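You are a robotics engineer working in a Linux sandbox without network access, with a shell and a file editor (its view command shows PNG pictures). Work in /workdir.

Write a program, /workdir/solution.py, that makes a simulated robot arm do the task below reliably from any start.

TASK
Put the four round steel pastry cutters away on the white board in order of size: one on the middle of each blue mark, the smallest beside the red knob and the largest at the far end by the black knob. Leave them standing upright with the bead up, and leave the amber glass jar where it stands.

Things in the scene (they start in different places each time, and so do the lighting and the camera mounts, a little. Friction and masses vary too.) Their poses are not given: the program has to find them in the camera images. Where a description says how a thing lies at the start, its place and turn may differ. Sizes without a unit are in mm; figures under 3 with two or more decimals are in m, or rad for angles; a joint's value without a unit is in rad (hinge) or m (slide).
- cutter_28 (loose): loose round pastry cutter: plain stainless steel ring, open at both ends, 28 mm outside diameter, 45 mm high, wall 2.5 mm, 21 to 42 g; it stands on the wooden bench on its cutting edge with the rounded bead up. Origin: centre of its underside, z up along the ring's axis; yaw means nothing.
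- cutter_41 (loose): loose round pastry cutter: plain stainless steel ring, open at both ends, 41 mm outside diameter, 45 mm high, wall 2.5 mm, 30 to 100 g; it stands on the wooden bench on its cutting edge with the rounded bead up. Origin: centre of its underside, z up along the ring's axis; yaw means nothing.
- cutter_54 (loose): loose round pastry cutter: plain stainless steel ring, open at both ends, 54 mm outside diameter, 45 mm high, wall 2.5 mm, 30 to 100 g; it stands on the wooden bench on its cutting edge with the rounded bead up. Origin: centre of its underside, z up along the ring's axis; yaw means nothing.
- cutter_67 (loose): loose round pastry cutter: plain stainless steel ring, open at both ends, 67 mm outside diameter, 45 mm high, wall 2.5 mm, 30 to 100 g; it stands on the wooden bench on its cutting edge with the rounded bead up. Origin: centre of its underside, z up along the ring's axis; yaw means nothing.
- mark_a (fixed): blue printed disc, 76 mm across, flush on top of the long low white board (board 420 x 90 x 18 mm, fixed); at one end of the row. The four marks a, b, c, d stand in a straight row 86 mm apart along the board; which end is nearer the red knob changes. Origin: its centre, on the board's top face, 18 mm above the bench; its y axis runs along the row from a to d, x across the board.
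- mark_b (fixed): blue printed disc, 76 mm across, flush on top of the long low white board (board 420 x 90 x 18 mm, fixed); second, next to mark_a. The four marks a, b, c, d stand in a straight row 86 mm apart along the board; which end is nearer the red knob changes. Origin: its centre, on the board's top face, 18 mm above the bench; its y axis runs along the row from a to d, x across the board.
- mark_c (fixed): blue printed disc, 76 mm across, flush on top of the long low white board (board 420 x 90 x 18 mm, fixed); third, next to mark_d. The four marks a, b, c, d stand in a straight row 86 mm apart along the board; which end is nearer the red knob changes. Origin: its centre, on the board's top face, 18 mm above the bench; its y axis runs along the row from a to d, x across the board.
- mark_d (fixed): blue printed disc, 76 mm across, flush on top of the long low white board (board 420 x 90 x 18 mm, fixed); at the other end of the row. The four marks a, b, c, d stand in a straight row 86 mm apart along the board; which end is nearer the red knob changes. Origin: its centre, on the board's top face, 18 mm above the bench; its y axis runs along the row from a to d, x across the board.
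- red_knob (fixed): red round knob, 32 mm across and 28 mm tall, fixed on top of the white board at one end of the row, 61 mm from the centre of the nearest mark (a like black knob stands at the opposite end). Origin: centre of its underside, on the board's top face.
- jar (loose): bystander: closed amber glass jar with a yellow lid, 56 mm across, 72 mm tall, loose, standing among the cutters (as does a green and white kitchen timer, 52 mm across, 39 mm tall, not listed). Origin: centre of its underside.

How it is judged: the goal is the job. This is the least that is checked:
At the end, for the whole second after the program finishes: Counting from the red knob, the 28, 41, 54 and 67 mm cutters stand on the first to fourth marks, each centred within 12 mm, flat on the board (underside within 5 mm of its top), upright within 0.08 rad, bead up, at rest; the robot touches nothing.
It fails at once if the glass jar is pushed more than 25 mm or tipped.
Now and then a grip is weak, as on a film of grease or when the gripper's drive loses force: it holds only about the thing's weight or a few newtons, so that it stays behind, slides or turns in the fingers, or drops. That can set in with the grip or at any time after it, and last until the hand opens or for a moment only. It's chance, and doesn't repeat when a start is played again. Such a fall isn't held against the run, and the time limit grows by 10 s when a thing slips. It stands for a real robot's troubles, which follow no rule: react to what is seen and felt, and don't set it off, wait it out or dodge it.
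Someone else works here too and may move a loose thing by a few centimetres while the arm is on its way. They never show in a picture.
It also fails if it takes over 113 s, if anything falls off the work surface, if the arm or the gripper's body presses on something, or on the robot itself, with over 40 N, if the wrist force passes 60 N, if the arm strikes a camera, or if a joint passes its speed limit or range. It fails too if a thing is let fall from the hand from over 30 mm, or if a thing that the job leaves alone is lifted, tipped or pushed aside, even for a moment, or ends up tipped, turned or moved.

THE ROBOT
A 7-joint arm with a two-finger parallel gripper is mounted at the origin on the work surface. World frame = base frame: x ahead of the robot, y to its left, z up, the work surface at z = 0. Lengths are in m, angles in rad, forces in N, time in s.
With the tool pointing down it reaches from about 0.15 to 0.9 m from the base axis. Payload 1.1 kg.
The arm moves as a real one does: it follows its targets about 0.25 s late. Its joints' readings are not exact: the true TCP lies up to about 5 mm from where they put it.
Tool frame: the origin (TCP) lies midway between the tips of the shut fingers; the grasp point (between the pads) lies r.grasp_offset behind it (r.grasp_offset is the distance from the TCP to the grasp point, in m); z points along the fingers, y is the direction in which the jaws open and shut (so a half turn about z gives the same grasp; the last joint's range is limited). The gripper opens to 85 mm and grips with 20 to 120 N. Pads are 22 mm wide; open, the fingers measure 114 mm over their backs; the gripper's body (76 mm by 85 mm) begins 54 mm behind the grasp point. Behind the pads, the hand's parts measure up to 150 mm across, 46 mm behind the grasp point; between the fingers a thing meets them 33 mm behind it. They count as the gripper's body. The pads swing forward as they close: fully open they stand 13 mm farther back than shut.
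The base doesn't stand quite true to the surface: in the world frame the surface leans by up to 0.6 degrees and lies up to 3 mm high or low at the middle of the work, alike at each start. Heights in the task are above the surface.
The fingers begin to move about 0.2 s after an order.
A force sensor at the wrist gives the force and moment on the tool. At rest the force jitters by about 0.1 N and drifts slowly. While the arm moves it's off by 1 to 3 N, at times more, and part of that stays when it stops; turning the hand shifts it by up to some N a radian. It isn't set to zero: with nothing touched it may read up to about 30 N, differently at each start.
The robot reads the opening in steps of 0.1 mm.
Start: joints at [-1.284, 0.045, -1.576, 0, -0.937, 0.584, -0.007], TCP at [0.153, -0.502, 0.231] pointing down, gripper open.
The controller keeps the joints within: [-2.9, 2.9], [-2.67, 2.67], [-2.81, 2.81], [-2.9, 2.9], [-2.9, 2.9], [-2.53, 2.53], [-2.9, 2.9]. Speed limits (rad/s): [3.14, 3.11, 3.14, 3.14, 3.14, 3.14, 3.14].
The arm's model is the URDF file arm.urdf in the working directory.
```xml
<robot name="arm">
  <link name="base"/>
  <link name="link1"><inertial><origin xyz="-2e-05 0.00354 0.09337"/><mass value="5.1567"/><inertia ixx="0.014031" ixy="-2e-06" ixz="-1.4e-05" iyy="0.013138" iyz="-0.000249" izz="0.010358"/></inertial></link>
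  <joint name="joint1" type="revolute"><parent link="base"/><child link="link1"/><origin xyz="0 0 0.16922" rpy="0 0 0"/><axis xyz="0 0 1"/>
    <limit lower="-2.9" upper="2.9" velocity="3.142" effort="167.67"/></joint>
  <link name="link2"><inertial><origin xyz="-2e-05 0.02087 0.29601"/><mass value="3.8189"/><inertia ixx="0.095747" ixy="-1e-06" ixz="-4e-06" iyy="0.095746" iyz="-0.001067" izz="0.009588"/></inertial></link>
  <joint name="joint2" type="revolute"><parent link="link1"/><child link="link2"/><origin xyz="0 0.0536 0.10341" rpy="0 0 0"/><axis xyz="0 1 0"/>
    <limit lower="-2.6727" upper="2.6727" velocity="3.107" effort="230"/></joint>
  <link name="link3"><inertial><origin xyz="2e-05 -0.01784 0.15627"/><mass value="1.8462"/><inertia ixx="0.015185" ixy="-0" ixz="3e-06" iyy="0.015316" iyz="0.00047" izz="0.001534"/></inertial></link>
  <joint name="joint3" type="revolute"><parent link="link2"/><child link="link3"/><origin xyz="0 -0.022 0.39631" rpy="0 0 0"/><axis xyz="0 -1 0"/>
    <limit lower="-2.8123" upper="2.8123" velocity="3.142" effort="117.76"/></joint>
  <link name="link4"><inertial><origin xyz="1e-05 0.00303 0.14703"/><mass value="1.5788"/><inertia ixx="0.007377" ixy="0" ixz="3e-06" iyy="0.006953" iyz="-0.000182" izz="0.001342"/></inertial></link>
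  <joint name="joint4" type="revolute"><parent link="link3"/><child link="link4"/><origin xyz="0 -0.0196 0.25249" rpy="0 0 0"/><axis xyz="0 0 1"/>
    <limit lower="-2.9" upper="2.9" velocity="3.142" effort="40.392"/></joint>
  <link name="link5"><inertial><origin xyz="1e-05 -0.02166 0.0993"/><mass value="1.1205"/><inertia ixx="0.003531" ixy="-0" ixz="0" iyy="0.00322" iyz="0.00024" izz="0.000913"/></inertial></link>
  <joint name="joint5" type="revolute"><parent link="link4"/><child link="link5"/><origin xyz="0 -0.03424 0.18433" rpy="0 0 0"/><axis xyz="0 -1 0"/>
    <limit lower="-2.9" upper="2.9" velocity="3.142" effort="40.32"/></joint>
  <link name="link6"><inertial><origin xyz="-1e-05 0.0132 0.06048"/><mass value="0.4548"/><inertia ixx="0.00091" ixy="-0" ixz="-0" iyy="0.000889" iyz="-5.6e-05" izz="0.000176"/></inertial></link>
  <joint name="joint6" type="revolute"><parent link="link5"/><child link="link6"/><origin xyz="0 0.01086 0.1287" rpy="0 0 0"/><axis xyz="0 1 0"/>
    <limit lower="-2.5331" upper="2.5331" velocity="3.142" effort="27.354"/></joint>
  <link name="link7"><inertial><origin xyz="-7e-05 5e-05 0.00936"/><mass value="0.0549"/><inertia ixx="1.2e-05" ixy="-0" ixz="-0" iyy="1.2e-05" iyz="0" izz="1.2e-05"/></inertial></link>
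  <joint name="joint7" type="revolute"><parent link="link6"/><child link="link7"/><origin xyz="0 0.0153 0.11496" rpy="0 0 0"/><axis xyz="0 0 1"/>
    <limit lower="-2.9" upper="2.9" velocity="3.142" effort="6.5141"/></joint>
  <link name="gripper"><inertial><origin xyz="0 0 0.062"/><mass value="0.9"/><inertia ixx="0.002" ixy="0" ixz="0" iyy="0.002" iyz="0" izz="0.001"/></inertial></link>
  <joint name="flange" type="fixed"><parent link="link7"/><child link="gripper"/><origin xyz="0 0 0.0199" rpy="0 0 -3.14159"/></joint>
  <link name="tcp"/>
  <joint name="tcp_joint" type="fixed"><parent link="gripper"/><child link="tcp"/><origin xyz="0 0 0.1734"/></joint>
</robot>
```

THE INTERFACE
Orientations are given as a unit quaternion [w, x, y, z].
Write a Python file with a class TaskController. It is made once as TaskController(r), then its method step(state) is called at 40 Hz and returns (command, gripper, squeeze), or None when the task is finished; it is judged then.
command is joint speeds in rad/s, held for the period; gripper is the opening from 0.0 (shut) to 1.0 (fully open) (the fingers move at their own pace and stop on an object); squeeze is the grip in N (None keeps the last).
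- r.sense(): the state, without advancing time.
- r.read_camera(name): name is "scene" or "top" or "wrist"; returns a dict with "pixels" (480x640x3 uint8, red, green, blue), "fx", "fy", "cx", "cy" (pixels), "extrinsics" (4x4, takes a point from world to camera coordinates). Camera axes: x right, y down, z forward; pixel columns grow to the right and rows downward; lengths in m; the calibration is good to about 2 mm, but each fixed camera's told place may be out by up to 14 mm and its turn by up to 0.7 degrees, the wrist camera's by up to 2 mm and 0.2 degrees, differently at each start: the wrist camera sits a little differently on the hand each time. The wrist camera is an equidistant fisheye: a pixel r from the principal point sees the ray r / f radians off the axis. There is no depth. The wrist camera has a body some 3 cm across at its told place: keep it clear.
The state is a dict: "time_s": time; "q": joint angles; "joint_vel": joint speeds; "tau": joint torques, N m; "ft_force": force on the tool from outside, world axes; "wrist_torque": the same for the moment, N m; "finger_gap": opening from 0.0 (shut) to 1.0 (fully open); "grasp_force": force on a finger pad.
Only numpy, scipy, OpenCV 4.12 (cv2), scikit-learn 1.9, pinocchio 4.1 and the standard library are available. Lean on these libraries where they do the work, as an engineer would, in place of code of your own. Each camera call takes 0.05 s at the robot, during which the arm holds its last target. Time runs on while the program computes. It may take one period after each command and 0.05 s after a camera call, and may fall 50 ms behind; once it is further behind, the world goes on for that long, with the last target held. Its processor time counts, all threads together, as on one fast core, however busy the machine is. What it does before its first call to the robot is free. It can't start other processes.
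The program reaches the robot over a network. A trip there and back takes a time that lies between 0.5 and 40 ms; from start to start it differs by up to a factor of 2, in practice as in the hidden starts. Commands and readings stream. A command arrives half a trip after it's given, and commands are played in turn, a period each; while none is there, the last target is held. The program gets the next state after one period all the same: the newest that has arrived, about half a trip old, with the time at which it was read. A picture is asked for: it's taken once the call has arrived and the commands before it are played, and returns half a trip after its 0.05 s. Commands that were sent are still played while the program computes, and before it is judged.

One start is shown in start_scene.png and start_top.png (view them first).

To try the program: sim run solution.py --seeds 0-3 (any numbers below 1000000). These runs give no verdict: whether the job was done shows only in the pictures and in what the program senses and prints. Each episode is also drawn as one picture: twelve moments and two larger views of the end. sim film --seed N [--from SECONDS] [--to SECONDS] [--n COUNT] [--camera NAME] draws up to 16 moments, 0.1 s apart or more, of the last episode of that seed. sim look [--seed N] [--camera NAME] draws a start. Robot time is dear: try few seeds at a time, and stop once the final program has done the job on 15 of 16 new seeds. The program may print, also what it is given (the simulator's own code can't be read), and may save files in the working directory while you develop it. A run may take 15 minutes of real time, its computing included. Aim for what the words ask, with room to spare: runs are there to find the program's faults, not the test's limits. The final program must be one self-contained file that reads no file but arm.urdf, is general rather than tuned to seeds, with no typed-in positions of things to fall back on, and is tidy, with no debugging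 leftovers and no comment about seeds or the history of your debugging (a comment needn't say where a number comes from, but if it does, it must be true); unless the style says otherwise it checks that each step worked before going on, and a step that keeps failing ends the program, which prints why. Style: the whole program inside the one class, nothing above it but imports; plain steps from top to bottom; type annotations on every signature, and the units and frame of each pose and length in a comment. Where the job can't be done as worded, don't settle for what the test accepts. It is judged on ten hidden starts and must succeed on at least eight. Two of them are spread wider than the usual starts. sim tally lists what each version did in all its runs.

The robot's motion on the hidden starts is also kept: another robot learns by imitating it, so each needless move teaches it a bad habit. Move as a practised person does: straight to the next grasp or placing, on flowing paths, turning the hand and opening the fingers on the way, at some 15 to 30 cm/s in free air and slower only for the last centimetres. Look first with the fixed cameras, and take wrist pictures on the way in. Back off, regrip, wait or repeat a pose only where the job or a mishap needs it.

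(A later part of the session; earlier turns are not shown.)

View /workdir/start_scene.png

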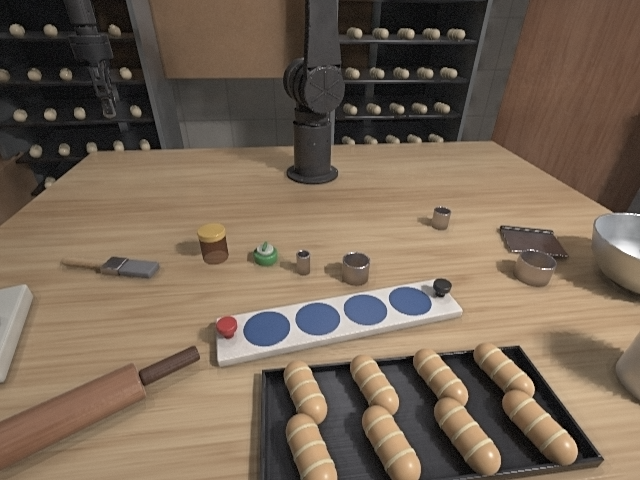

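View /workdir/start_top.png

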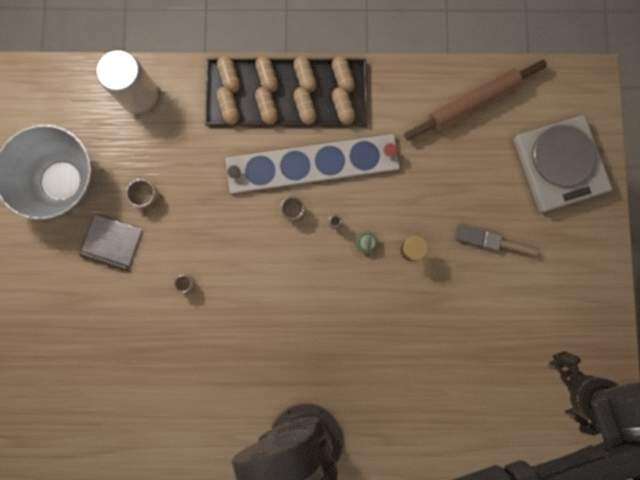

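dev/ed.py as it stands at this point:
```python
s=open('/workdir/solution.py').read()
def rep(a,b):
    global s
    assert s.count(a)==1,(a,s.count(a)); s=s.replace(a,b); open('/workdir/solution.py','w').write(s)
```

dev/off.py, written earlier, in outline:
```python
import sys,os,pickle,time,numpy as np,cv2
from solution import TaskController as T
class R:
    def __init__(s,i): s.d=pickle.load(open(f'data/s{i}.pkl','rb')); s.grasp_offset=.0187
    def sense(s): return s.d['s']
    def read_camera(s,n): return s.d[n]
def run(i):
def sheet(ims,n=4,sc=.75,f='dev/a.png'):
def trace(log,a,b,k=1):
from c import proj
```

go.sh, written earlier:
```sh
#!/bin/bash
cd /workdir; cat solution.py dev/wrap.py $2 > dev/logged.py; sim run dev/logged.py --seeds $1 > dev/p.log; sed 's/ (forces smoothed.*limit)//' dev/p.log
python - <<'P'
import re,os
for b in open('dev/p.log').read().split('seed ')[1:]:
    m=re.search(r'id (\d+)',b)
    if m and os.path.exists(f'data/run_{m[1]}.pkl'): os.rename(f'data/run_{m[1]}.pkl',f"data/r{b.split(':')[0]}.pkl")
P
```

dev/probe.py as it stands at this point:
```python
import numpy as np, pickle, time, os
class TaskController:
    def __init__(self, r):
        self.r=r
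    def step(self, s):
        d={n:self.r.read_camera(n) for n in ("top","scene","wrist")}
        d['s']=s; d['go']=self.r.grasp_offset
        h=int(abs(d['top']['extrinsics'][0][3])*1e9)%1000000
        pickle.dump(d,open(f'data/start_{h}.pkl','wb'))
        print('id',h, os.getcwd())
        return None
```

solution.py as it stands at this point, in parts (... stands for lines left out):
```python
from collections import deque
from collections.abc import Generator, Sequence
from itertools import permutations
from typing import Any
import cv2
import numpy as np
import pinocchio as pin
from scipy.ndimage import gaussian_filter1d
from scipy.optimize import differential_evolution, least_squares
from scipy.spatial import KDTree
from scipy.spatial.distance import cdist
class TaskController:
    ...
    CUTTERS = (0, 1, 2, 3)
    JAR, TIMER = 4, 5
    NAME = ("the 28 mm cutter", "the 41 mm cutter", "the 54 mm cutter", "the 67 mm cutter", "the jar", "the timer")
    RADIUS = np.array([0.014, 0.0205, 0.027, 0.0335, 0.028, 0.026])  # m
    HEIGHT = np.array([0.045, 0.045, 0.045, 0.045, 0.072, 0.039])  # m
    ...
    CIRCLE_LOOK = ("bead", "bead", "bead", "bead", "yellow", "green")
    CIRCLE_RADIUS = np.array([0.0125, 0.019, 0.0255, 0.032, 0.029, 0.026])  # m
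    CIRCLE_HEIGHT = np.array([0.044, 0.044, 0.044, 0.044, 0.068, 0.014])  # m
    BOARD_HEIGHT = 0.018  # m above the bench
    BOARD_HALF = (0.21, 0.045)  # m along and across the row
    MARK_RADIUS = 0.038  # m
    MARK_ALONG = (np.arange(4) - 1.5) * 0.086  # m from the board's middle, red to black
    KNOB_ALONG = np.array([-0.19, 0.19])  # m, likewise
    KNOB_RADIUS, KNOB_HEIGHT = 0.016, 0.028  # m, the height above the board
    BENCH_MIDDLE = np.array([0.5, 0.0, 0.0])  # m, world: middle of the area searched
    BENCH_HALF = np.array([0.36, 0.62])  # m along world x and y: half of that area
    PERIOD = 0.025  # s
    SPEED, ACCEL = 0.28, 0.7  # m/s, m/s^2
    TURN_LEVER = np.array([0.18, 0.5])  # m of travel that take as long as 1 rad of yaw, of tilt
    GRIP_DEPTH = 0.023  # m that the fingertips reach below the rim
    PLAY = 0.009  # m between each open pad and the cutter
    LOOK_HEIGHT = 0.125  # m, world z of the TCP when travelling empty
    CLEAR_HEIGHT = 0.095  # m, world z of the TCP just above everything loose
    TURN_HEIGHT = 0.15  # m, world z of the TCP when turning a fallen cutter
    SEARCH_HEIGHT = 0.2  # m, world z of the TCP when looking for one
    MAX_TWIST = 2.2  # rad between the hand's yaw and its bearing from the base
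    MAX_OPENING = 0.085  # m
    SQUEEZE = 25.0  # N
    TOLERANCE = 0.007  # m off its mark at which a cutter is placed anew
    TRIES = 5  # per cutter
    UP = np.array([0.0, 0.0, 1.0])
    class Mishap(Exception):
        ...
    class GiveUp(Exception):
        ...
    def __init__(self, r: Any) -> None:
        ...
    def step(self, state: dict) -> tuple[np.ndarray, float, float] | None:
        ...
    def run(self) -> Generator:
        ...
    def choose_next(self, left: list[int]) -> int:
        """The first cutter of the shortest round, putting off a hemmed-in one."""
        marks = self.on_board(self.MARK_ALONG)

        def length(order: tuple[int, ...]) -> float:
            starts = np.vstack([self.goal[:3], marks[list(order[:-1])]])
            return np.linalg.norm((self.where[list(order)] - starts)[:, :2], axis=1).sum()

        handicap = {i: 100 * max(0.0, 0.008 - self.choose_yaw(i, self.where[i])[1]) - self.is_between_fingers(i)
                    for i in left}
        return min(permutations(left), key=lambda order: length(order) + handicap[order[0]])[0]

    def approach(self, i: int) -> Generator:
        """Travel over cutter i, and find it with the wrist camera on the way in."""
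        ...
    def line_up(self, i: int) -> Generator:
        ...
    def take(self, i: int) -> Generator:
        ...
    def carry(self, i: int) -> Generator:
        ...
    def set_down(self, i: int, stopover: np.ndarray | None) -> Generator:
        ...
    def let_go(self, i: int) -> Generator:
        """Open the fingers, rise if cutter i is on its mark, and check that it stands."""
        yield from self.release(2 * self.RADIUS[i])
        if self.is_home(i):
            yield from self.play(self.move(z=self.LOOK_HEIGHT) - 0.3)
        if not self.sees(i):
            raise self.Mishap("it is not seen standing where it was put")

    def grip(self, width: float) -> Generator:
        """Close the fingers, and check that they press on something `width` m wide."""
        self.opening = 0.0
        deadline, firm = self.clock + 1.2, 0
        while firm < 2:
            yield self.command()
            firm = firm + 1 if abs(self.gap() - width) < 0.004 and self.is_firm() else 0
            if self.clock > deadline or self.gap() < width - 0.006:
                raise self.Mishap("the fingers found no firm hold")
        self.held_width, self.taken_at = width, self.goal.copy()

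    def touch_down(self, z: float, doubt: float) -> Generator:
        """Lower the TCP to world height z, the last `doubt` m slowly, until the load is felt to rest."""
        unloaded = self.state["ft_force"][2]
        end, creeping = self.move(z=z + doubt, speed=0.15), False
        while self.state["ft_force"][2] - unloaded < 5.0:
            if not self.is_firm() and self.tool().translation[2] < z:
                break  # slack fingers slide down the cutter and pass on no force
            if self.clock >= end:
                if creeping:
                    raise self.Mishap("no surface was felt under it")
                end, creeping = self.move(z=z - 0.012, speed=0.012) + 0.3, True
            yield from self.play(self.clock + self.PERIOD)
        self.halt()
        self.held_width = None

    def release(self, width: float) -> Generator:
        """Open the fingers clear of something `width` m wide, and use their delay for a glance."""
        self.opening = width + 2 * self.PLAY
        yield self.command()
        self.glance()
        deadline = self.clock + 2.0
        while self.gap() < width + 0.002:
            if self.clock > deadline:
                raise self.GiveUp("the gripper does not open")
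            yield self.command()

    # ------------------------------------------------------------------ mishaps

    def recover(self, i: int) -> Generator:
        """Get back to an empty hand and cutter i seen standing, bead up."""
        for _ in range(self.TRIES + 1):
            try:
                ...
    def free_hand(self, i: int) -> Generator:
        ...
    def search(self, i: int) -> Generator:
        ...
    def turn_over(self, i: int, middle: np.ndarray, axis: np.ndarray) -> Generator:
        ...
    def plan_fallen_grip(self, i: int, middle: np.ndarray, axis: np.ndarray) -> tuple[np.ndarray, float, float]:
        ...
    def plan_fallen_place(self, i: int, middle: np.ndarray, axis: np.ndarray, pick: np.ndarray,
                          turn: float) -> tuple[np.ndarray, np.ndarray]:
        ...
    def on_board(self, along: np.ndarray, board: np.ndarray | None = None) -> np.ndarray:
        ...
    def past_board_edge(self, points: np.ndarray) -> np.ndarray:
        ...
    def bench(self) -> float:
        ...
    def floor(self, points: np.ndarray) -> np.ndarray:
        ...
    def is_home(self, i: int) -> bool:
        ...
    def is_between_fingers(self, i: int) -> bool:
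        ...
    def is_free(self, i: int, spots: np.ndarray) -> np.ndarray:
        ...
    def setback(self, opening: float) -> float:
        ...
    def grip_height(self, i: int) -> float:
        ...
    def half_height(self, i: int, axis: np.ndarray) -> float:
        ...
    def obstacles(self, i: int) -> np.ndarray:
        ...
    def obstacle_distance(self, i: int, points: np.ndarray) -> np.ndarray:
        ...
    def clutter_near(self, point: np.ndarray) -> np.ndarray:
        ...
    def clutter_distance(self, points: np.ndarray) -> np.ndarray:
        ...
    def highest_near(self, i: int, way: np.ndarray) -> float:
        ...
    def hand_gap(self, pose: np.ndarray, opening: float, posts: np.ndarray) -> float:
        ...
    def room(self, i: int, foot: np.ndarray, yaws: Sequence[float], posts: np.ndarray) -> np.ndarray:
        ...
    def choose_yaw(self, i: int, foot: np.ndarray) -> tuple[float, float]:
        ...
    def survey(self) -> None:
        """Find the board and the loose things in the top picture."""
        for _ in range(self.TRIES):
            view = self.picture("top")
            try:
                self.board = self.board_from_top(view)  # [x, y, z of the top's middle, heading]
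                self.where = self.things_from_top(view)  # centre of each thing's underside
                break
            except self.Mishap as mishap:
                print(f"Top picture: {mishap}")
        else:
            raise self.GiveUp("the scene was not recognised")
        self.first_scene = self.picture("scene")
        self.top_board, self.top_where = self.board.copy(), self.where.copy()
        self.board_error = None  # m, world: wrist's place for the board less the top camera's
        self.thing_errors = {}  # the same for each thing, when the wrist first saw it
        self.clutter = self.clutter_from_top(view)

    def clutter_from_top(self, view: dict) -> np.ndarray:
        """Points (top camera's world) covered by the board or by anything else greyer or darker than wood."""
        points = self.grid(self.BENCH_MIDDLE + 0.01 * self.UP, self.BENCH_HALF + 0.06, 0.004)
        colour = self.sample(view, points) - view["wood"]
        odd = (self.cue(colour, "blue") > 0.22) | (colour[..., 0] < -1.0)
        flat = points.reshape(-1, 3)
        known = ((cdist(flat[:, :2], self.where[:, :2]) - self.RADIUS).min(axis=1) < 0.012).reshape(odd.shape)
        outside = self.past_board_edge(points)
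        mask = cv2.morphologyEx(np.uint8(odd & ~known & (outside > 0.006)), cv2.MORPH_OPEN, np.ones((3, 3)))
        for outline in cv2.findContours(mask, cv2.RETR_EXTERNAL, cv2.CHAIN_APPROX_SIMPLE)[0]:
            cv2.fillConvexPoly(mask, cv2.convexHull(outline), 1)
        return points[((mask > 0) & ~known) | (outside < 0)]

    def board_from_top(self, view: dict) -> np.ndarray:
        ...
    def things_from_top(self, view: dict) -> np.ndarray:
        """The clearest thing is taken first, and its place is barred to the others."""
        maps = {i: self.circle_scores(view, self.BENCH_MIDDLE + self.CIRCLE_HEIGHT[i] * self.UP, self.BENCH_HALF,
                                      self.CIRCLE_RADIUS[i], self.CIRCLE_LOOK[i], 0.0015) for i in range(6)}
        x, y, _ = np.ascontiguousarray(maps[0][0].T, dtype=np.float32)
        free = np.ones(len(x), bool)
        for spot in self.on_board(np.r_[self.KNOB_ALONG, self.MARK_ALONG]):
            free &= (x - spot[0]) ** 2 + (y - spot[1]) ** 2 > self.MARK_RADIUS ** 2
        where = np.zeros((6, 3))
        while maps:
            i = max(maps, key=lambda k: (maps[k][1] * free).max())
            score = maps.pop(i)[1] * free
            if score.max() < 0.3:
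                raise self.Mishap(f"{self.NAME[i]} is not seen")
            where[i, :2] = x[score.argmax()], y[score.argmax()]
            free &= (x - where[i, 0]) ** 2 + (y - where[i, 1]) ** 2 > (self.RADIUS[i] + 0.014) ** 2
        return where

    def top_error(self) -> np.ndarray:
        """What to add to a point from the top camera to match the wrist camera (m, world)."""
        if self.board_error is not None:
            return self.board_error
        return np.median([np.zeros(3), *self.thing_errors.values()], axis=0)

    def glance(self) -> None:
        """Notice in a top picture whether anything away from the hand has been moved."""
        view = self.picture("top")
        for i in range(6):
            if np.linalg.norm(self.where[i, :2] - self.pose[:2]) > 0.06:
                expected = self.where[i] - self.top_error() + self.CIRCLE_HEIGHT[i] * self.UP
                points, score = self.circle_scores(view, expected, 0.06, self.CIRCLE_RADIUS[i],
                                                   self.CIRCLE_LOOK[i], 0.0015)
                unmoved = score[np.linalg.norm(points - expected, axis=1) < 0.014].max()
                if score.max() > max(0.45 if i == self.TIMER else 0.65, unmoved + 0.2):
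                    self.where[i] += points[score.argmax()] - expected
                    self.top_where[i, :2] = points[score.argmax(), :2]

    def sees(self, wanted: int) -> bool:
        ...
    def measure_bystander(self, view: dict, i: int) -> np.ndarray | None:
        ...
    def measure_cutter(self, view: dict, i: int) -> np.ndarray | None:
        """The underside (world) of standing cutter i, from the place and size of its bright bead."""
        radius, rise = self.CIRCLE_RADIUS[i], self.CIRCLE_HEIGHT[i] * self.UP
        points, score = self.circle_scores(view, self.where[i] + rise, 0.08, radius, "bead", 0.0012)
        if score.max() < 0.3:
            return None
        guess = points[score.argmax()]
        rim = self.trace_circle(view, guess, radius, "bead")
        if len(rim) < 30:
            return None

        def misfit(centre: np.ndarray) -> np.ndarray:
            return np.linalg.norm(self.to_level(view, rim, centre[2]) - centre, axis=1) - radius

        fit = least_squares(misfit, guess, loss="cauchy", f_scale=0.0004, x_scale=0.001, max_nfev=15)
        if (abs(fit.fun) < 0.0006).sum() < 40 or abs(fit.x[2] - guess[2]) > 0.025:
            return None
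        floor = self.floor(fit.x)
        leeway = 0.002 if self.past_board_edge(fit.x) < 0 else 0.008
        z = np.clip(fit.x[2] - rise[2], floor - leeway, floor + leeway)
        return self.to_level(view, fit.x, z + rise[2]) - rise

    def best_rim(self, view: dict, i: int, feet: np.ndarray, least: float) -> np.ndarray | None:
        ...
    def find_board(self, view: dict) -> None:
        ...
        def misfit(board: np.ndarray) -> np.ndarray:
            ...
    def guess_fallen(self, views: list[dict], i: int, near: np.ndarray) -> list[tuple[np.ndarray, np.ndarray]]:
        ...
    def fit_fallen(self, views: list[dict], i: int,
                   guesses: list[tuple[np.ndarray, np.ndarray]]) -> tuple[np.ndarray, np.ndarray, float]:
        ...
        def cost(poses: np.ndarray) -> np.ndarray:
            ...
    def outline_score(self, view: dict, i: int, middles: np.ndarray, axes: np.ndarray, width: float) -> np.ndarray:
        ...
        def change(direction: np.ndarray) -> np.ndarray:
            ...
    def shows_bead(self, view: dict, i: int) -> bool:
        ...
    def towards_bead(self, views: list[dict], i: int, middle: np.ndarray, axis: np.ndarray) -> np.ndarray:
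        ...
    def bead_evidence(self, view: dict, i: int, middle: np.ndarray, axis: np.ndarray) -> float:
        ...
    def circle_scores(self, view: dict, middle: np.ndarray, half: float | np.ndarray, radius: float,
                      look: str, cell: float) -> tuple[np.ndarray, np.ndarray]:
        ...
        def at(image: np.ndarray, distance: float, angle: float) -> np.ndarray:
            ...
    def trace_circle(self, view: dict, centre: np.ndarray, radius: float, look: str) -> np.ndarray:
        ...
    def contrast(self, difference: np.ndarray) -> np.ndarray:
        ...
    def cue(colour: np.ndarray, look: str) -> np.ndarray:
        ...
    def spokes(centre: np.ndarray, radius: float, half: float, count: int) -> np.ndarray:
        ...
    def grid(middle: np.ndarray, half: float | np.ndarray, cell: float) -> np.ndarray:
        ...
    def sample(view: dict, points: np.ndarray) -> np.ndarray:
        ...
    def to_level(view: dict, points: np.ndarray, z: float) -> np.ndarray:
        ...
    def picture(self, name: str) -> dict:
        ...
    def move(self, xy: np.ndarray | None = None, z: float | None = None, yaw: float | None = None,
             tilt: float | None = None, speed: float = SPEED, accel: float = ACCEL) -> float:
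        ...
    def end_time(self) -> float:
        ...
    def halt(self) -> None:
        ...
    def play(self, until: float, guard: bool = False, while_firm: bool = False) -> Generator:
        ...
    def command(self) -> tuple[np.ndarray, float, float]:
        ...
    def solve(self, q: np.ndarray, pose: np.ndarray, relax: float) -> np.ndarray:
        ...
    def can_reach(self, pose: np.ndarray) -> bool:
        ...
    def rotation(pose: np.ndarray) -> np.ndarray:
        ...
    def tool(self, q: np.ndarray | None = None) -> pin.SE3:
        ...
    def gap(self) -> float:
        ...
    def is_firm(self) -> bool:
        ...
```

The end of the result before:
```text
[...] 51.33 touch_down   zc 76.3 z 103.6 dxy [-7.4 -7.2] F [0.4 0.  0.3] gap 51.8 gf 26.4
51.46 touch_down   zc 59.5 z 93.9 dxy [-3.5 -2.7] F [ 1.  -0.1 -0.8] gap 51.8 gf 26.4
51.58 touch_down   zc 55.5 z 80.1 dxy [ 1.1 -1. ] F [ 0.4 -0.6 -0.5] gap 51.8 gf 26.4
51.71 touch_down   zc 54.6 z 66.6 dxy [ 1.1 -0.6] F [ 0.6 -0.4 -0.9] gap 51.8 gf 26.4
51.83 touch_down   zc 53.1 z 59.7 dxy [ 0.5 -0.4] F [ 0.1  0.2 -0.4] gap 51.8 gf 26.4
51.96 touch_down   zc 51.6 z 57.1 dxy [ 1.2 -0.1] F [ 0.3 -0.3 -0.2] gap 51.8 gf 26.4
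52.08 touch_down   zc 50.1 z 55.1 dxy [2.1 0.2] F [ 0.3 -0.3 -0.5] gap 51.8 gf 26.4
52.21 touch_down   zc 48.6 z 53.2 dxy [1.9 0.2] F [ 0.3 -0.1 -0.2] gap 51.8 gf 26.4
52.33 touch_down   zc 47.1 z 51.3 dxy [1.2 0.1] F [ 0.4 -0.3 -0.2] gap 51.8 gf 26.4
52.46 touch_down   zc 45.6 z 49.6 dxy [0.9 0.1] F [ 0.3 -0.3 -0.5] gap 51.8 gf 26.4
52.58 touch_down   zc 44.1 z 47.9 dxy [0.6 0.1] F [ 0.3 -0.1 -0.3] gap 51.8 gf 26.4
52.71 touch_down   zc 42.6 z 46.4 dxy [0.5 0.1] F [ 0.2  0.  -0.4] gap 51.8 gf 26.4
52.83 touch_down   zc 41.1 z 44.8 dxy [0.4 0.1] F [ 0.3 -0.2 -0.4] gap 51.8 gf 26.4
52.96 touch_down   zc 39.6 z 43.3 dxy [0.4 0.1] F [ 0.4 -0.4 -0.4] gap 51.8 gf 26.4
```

```bash
cd /workdir/dev; python - <<'E'
import ed
from ed import rep
s=ed.s
a=s.index("    def grip(self"); b=s.index("    def release")
rep(s[a:b],'''    def grip(self, width: float) -> Generator:
        """Close the fingers on something `width` m wide; grip anew if they stop on it without force."""
        for _ in range(self.TRIES):
            self.opening = 0.0
            deadline, touching = self.clock + 1.2, 0
            while touching < 10:
                yield self.command()
                touching += abs(self.gap() - width) < 0.004
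                if touching > 2 and self.is_firm():
                    self.held_width, self.taken_at = width, self.goal.copy()
                    return
                if self.clock > deadline or self.gap() < width - 0.006:
                    raise self.Mishap("the fingers did not close on it")
            print("The grip is slack.")
            yield from self.release(width)
        raise self.GiveUp("the gripper gives no force")

    def touch_down(self, z: float, doubt: float) -> Generator:
        """Lower the load until it rests, expected at TCP height z (world), the last `doubt` m slowly.

        Slack or greasy fingers pass on no force and slide down the cutter; then the depth ends the step.
        """
        unloaded = self.state["ft_force"][2]
        end, creeping = self.move(z=min(z + doubt, self.goal[2]), speed=0.15), False
        while not (creeping and self.clock >= end):
            load, above = self.state["ft_force"][2] - unloaded, self.tool().translation[2] - z
            if above > doubt + 0.012:
                if load > 10.0:
                    raise self.Mishap("something is in the way under it")
            elif load > 5.0 or (above < 0.002 and not self.is_firm()):
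                break
            if self.clock >= end:
                end, creeping = self.move(z=z - 0.01, speed=0.012) + 0.2, True
            yield from self.play(self.clock + self.PERIOD)
        self.halt()
        self.held_width = None

''')
a=ed.s.index("        handicap = {"); b=ed.s.index("        return min(permutations")
rep(ed.s[a:b],'''        handicap = {}  # m of detour worth making to put a cutter off
        for i in left:
            tight = max(0.0, 0.008 - self.choose_yaw(i, self.where[i])[1])
            blocked = self.obstacle_distance(i, marks)[i] < self.RADIUS[i] + 0.005
            handicap[i] = 100 * tight + 10 * blocked - self.is_between_fingers(i)
''')
rep("putting off a hemmed-in one.","putting off one that is hemmed in or whose mark is taken.")
E
cd ..; sim run dev/probe.py --seeds 24-63 > dev/p.log; cd dev; python - <<'E'
from off import *
import re
t=open('dev/p.log').read()
for s,h in zip(re.findall(r'seed (\d+)',t),re.findall(r'id (\d+)',t)): os.rename(f'data/start_{h}.pkl',f'data/s{s}.pkl')
E
cat > sv.py <<'E'
from off import *
o=[]
for i in range(64):
    r=R(i);c=T(r)
    try: c.survey()
    except c.GiveUp: print(i,'FAIL'); o.append((0,r.d['top']['pixels'][60:370,60:560])); continue
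    v=c.picture('top'); S=[];S2=[]
    for k in range(6):
        p,s=c.circle_scores(v,c.BENCH_MIDDLE+c.CIRCLE_HEIGHT[k]*c.UP,c.BENCH_HALF,c.CIRCLE_RADIUS[k],c.CIRCLE_LOOK[k],.0015)
        m=s>.1;p=p[m];s=s[m]
        S.append(s[np.linalg.norm(p[:,:2]-c.where[k,:2],axis=1).argmin()]); al=np.vstack([c.where,c.on_board(np.r_[c.KNOB_ALONG,c.MARK_ALONG])])
        S2.append(s[np.linalg.norm(p[:,None,:2]-al[:,:2],axis=2).min(1)>.038].max())
    mg=np.array(S)-S2
    if mg.min()<.22 or min(S)<.5: print(i,np.round(S,2),np.round(S2,2))
    im=r.d['top']['pixels'].copy()
    for p in proj(r.d['top'],c.clutter).astype(int)[::5]: cv2.circle(im,tuple(p),0,(0,255,255))
    for k,p in enumerate(proj(r.d['top'],np.vstack([c.where+np.outer(c.CIRCLE_HEIGHT,c.UP),c.on_board(c.MARK_ALONG)[:1]]))): cv2.putText(im,'0123JTa'[k],(int(p[0])-5,int(p[1])+28),0,.5,(255,255,255),2)
    cv2.putText(im,str(i),(70,360),0,.7,(0,255,0),2); o.append((mg.min(),im[60:370,60:560]))
sheet([x[1] for x in sorted(o,key=lambda x:x[0])[:12]],4,1)
E
python sv.py
```

View /workdir/dev/a.png

```text
2 [0.85 0.86 0.88 0.75 0.48 0.62] [0.57 0.55 0.39 0.4  0.31 0.27]
11 [0.94 0.87 0.77 0.67 0.83 0.63] [0.61 0.46 0.35 0.48 0.25 0.31]
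17 [0.86 0.8  0.77 0.45 0.8  0.6 ] [0.61 0.41 0.43 0.41 0.36 0.22]
26 [0.89 0.9  0.78 0.53 0.72 0.58] [0.52 0.46 0.39 0.42 0.26 0.28]
35 [0.82 0.88 0.76 0.72 0.86 0.48] [0.53 0.51 0.43 0.42 0.32 0.26]
37 [0.85 0.93 0.74 0.6  0.84 0.6 ] [0.55 0.5  0.35 0.38 0.36 0.24]
46 [0.82 0.78 0.88 0.41 0.79 0.57] [0.54 0.42 0.33 0.36 0.31 0.26]
63 [0.78 0.76 0.76 0.66 0.88 0.49] [0.46 0.44 0.33 0.38 0.3  0.27]
```

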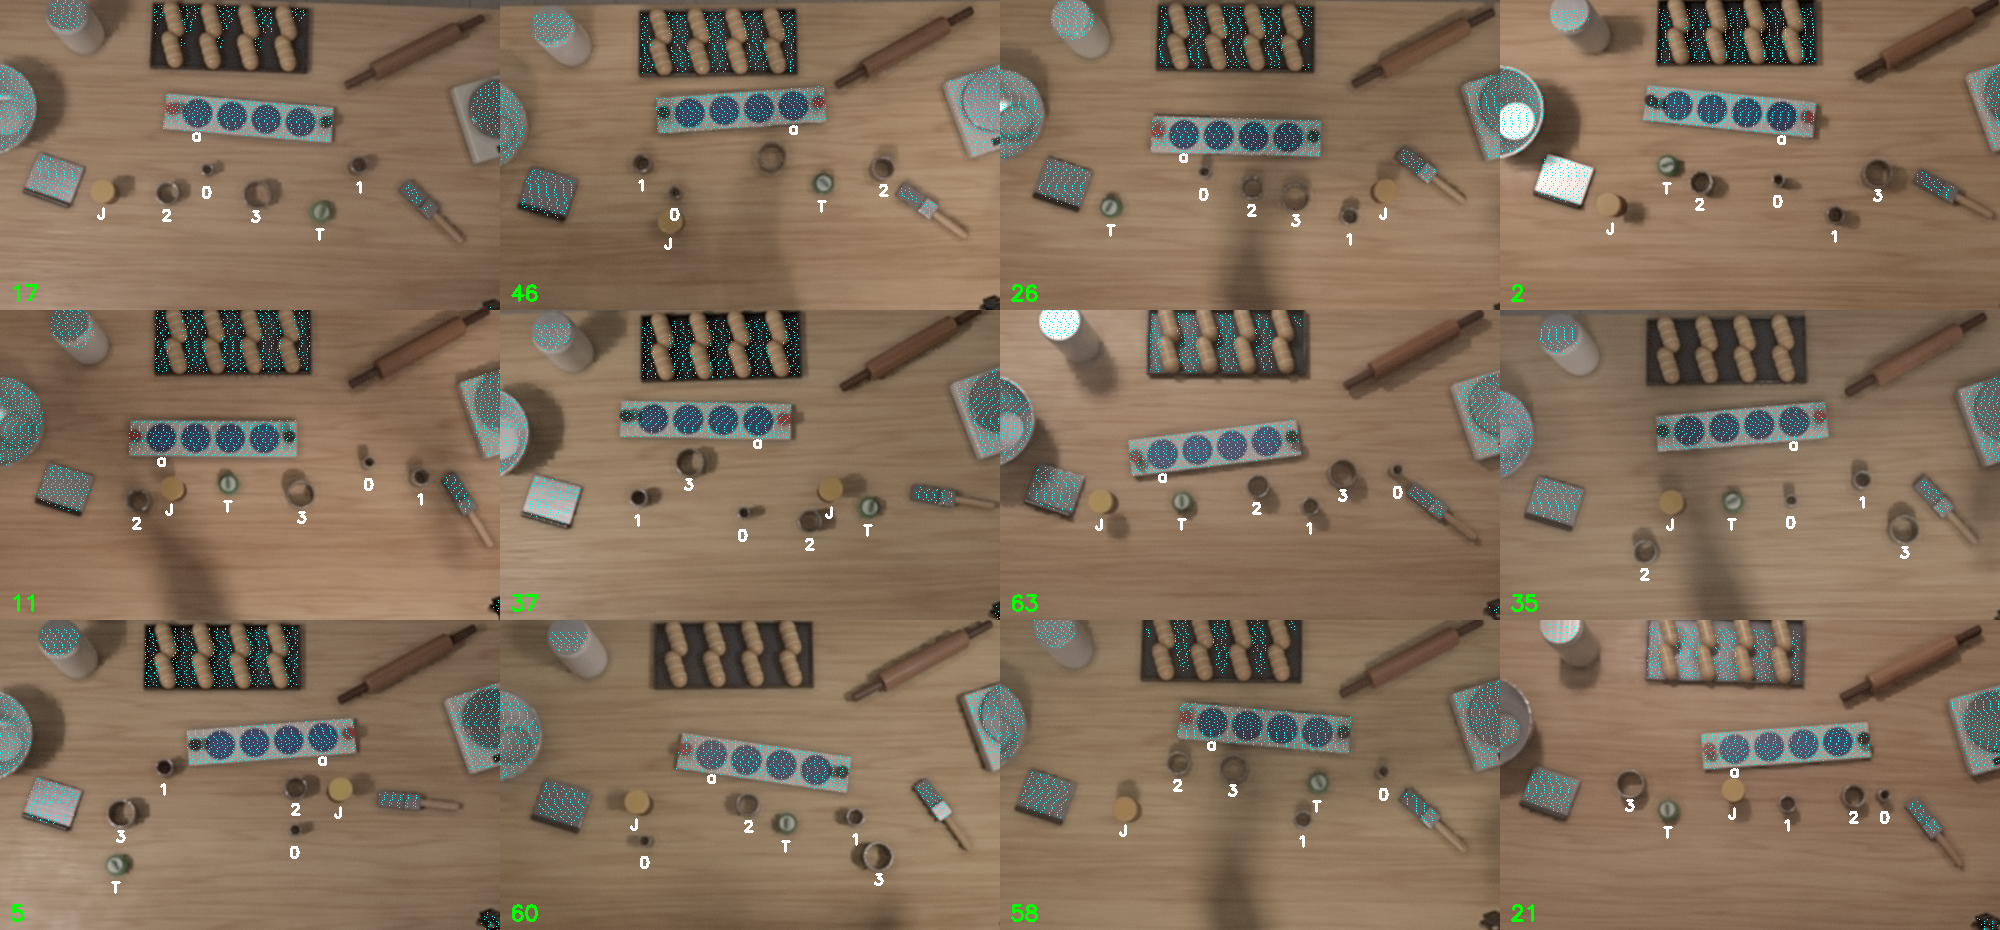

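```bash
cd /workdir/dev; python - <<'E'
import ed
from ed import rep
rep('''        odd = (self.cue(colour, "blue") > 0.22) | (colour[..., 0] < -1.0)''','''        odd = self.cue(colour, "blue") + 0.4 * np.maximum(-colour[..., 0] - 0.5, 0) > 0.22''')
rep('''        for outline in cv2.findContours(mask, cv2.RETR_EXTERNAL, cv2.CHAIN_APPROX_SIMPLE)[0]:
            cv2.fillConvexPoly(mask, cv2.convexHull(outline), 1)
''','''        mask = cv2.morphologyEx(mask, cv2.MORPH_CLOSE, np.ones((19, 19)))
''')
rep('''        self.first_scene = self.picture("scene")
''','')
rep('''            view = self.picture("top")
            try:''','''            view, self.first_scene = self.picture("top"), self.picture("scene")
            try:''')
rep('"""Find the board and the loose things in the top picture."""','"""Find the board, the loose things and the clutter with the fixed cameras."""')
rep('''            if score.max() < 0.3:
                raise self.Mishap(f"{self.NAME[i]} is not seen")
            where[i, :2] = x[score.argmax()], y[score.argmax()]
''','''            least, rivals = max(score.max() - 0.2, 0.2), []
            while score.max() > least and len(rivals) < 10:
                best = score.argmax()
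                rivals.append((score[best], np.array([x[best], y[best], 0.0])))
                score[(x - x[best]) ** 2 + (y - y[best]) ** 2 < 0.04 ** 2] = 0.0
            if not rivals:
                raise self.Mishap(f"{self.NAME[i]} is not seen")
            if len(rivals) > 1:
                rivals = [(value + self.scene_vote(i, foot), foot) for value, foot in rivals]
            where[i] = max(rivals, key=lambda rival: rival[0])[1]
''')
rep('''    def top_error(''','''    def scene_vote(self, i: int, foot: np.ndarray) -> float:
        """How well the scene picture shows thing i standing near `foot` (top camera's world)."""
        if i in self.CUTTERS:
            middles = self.grid(foot + self.HEIGHT[i] / 2 * self.UP, 0.045, 0.003).reshape(-1, 3)
            return self.outline_score(self.first_scene, i, middles, self.UP[None], 0.0025).max()
        return self.circle_scores(self.first_scene, foot + self.CIRCLE_HEIGHT[i] * self.UP, 0.045,
                                  self.CIRCLE_RADIUS[i], self.CIRCLE_LOOK[i], 0.002)[1].max()

    def top_error(''')
E
python - <<'E'
from off import *
class U(T):
    def scene_vote(s,i,f):
        v=super().scene_vote(i,f); s.o.append(f'{i}@{f[0]:.2f},{f[1]:.2f}:{v:.2f}'); return v
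for i in range(64):
    c=U(R(i));c.o=[];t=time.process_time();c.survey();t=time.process_time()-t
    if c.o: print(i,*c.o,'->',c.where[int(c.o[-1][0])],round(t,2))
    v=np.round([c.scene_vote(k,c.where[k]) for k in range(6)],2)
    if v[:5].min()<.6: print('  low',i,v)
E
python sv.py >/dev/null
```

View /workdir/dev/a.png

```text
2 4@0.41,0.34:0.82 4@0.82,0.09:0.41 4@0.82,0.00:0.39 4@0.82,0.19:0.48 4@0.82,-0.09:0.41 4@0.86,0.19:0.48 4@0.72,0.13:0.46 4@0.86,0.01:0.47 -> [0.413 0.336 0.   ] 0.25
11 3@0.43,-0.12:0.79 3@0.17,-0.60:0.09 -> [ 0.4325 -0.1185  0.    ] 0.24
17 3@0.43,-0.02:0.87 3@0.44,0.30:0.40 3@0.17,-0.59:0.12 3@0.80,-0.12:0.39 3@0.75,0.05:0.38 3@0.75,-0.12:0.28 3@0.75,0.15:0.40 3@0.75,0.24:0.38 3@0.84,0.24:0.47 3@0.75,-0.04:0.36 -> [ 0.4265 -0.018   0.    ] 0.35
26 3@0.42,-0.10:0.78 3@0.16,-0.59:0.09 3@0.76,0.05:0.27 3@0.76,0.14:0.34 -> [ 0.422  -0.0975  0.    ] 0.27
34 0@0.55,0.02:0.81 0@0.50,-0.13:0.45 -> [0.5525 0.021  0.    ] 0.26
37 0@0.43,0.00:0.81 0@0.44,-0.30:0.31 -> [0.431  0.0045 0.    ] 0.27
  low 45 [0.85 0.88 0.84 0.81 0.56 0.6 ]
46 3@0.18,-0.60:0.14 3@0.77,0.17:0.41 3@0.55,-0.09:0.67 3@0.77,-0.01:0.42 3@0.77,-0.06:0.34 3@0.77,0.08:0.40 3@0.77,0.04:0.42 3@0.75,-0.30:0.29 3@0.81,-0.13:0.37 3@0.77,0.13:0.41 -> [ 0.5495 -0.0855  0.    ] 0.34
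  low 46 [0.71 0.84 0.71 0.67 0.59 0.37]
60 0@0.39,0.25:0.89 0@0.43,-0.08:0.36 -> [0.3905 0.252  0.    ] 0.23
63 0@0.50,-0.39:0.82 0@0.42,0.13:0.39 -> [ 0.5  -0.39  0.  ] 0.25
```

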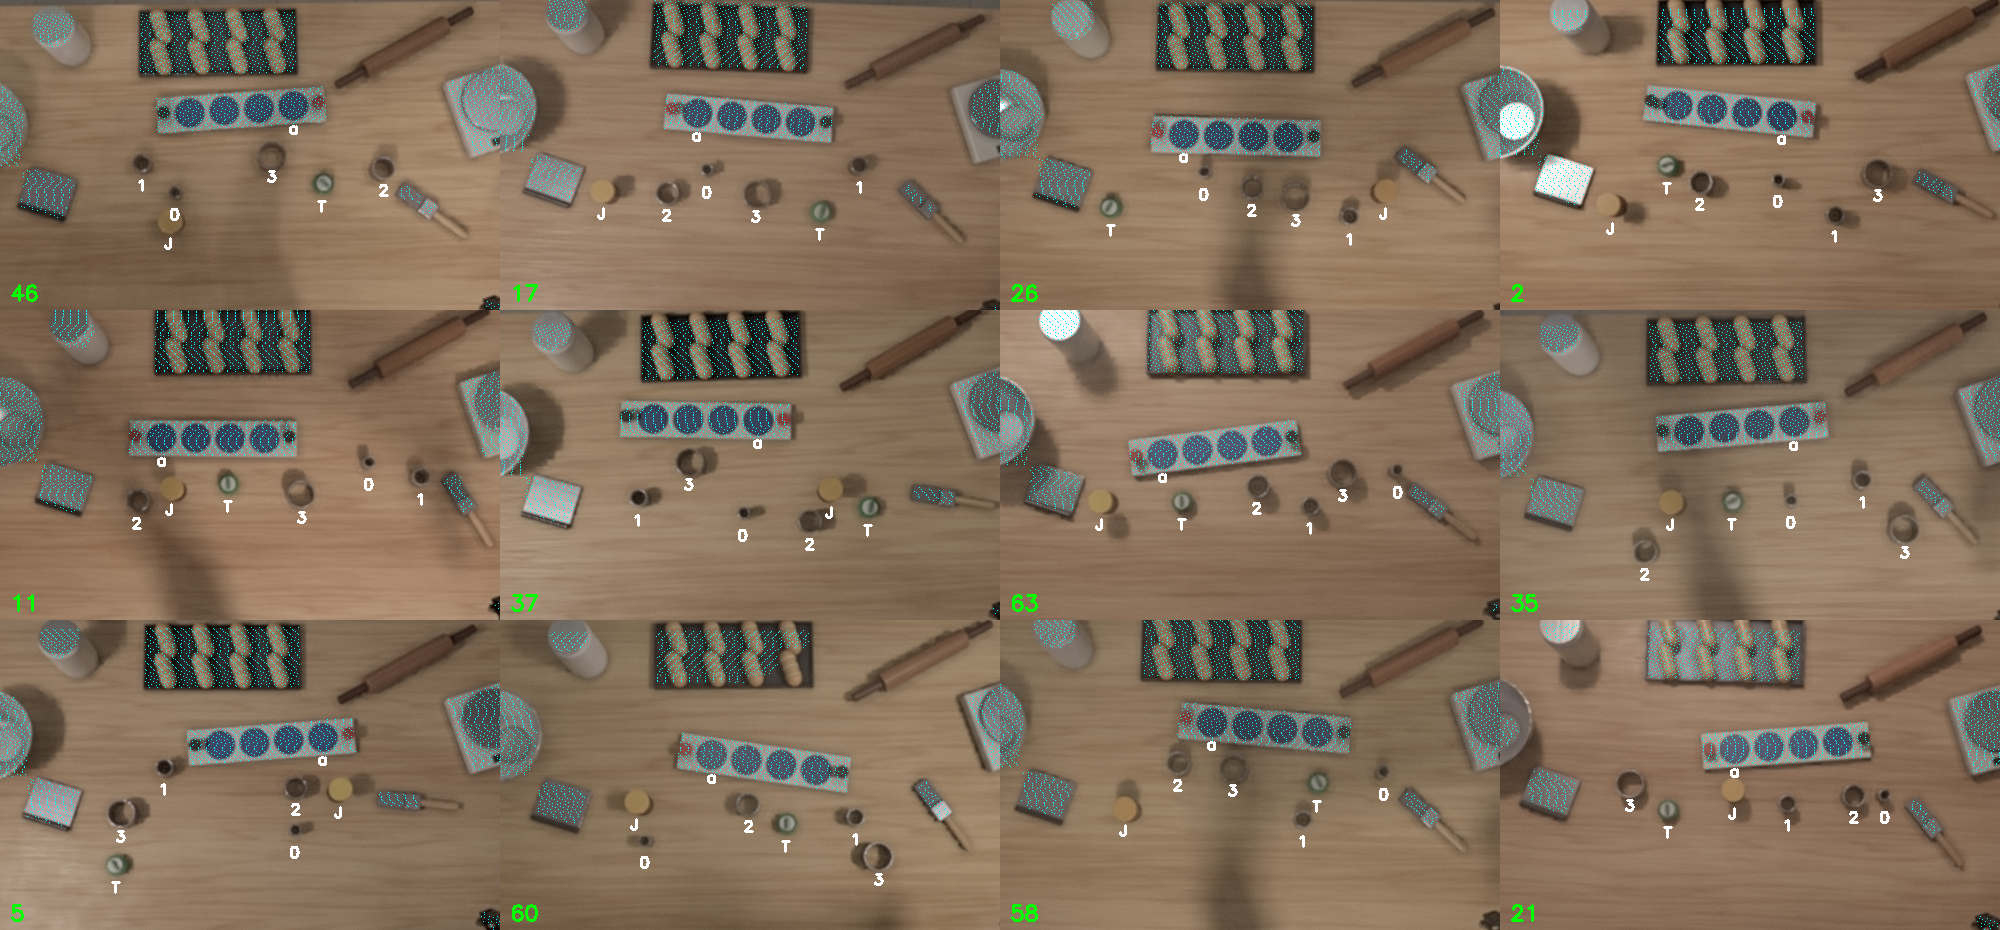

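```bash
cd /workdir/dev; ./go.sh 8,9,10,46,17,18 | grep -v drawn; cat > st.py <<'E'
from off import *
for s in map(int,sys.argv[1:]):
    log,pics,ev=run(s); E=[e.split() for e in ev if len(e.split())==2]
    print(s,' '.join(f"{a[1][:2]}{float(b[0])-float(a[0]):.1f}" for a,b in zip(E,E[1:]) if a[1][:2]!='se'),'| unseen',[e[:24] for e in ev if 'sees' in e and 'False' in e], 'noboard',sum('board' in e and 'False' in e for e in ev))
E
python st.py 8 9 10 46 17 18
```

```text
seed 8: ran (26.74 s, 0.28 s of it while the program computed)
  peaks: {'wrist_N': 23.11, 'joint_speed': 0.22}; upsets: ['cutter_28 was moved 16 mm at 1.9 s']
  printed:
    id 415698
    All four cutters stand on their marks.
    off mm [2.3 2.2 2.5 4.1]
seed 9: ran (30.68 s, 0.27 s of it while the program computed)
  peaks: {'wrist_N': 20.55, 'joint_speed': 0.41}; upsets: ['cutter_28 was moved 22 mm at 8.6 s']
  printed:
    id 107917
    The grip on the 41 mm cutter went slack.
    The grip on the 41 mm cutter went slack.
    All four cutters stand on their marks.
    off mm [4.8 2.6 3.4 2.6]
seed 10: ran (27.72 s, 0.32 s of it while the program computed)
  peaks: {'wrist_N': 21.77, 'joint_speed': 0.19}
  printed:
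    id 996121
    All four cutters stand on their marks.
    off mm [2.7 0.4 1.7 1.1]
seed 46: ran (26.54 s, 0.28 s of it while the program computed)
  peaks: {'wrist_N': 24.09, 'joint_speed': 0.21}
  printed:
    id 614279
    All four cutters stand on their marks.
    off mm [0.4 0.8 0.7 1.3]
seed 17: ran (28.24 s, 0.29 s of it while the program computed)
  peaks: {'wrist_N': 24.99, 'joint_speed': 0.22}
  printed:
    id 345351
    The grip on the 67 mm cutter went slack.
      t=20.6 touch_down
      t=20.6 touch_down
    Mishap with the 67 mm cutter: it slipped from the fingers
    All four cutters stand on their marks.
    off mm [4.  1.6 3.  0.9]
seed 18: ran (26.32 s, 0.23 s of it while the program computed)
  peaks: {'wrist_N': 22.33, 'joint_speed': 0.18}; upsets: ['cutter_28 was moved 35 mm at 11.3 s']
  printed:
    id 227338
       glance 17.0 [0.0337 0.     0.     0.     0.     0.    ]
    All four cutters stand on their marks.
    off mm [0.7 3.2 1.3 2.3]
6 run
8 ap2.2 li0.5 ta1.0 ca2.3 to0.9 le0.7 ap0.8 li0.6 ta1.1 ca1.4 to0.7 le0.6 ap1.1 li0.6 ta1.1 ca1.3 to1.1 le0.7 ap1.1 li0.6 ta1.1 ca1.9 to1.1 | unseen [] noboard 2
9 ap2.2 li0.6 ta1.0 ca2.2 to0.9 le0.7 ap1.2 li0.6 ta1.0 ca1.8 to1.0 le0.6 ap1.1 li0.5 ta1.0 ca0.2 to0.0 le0.3 ta0.6 ca0.2 to0.0 le0.3 ta0.6 ca1.7 to2.0 le0.7 ap1.0 li0.6 ta1.0 ca1.2 to1.0 | unseen [] noboard 4
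10 ap1.4 li0.6 ta1.0 ca2.9 to1.0 le0.7 ap1.1 li0.6 ta1.0 ca1.8 to1.1 le0.7 ap1.1 li0.6 ta1.0 ca1.4 to1.1 le0.7 ap0.9 li0.6 ta1.0 ca1.6 to1.1 | unseen ['14.69 sees approach0 Fal'] noboard 2
46 ap1.9 li0.6 ta1.1 ca2.0 to0.9 le0.7 ap1.1 li0.6 ta1.0 ca1.8 to1.0 le0.6 ap0.8 li0.6 ta1.0 ca1.4 to1.1 le0.7 ap0.8 li0.6 ta1.0 ca1.7 to1.0 | unseen [] noboard 2
17 ap2.1 li0.5 ta1.1 ca1.6 to0.7 le0.6 ap0.8 li0.6 ta1.0 ca1.0 to0.6 le0.6 ap1.0 li0.5 ta1.1 ca1.6 to1.0 le0.7 ap0.9 li0.6 ta1.1 ca0.7 to0.2 re0.0 fr1.2 ap0.0 li0.5 ta1.1 ca1.2 to1.0 | unseen [] noboard 0
18 ap2.0 li0.5 ta1.0 ca1.6 to0.9 le0.7 ap0.9 li0.6 ta1.1 ca1.7 to1.0 le0.7 ap0.7 li0.6 ta1.0 ca1.0 to1.1 le0.6 ap1.2 li0.5 ta1.1 ca2.2 to1.0 | unseen [] noboard 2
```

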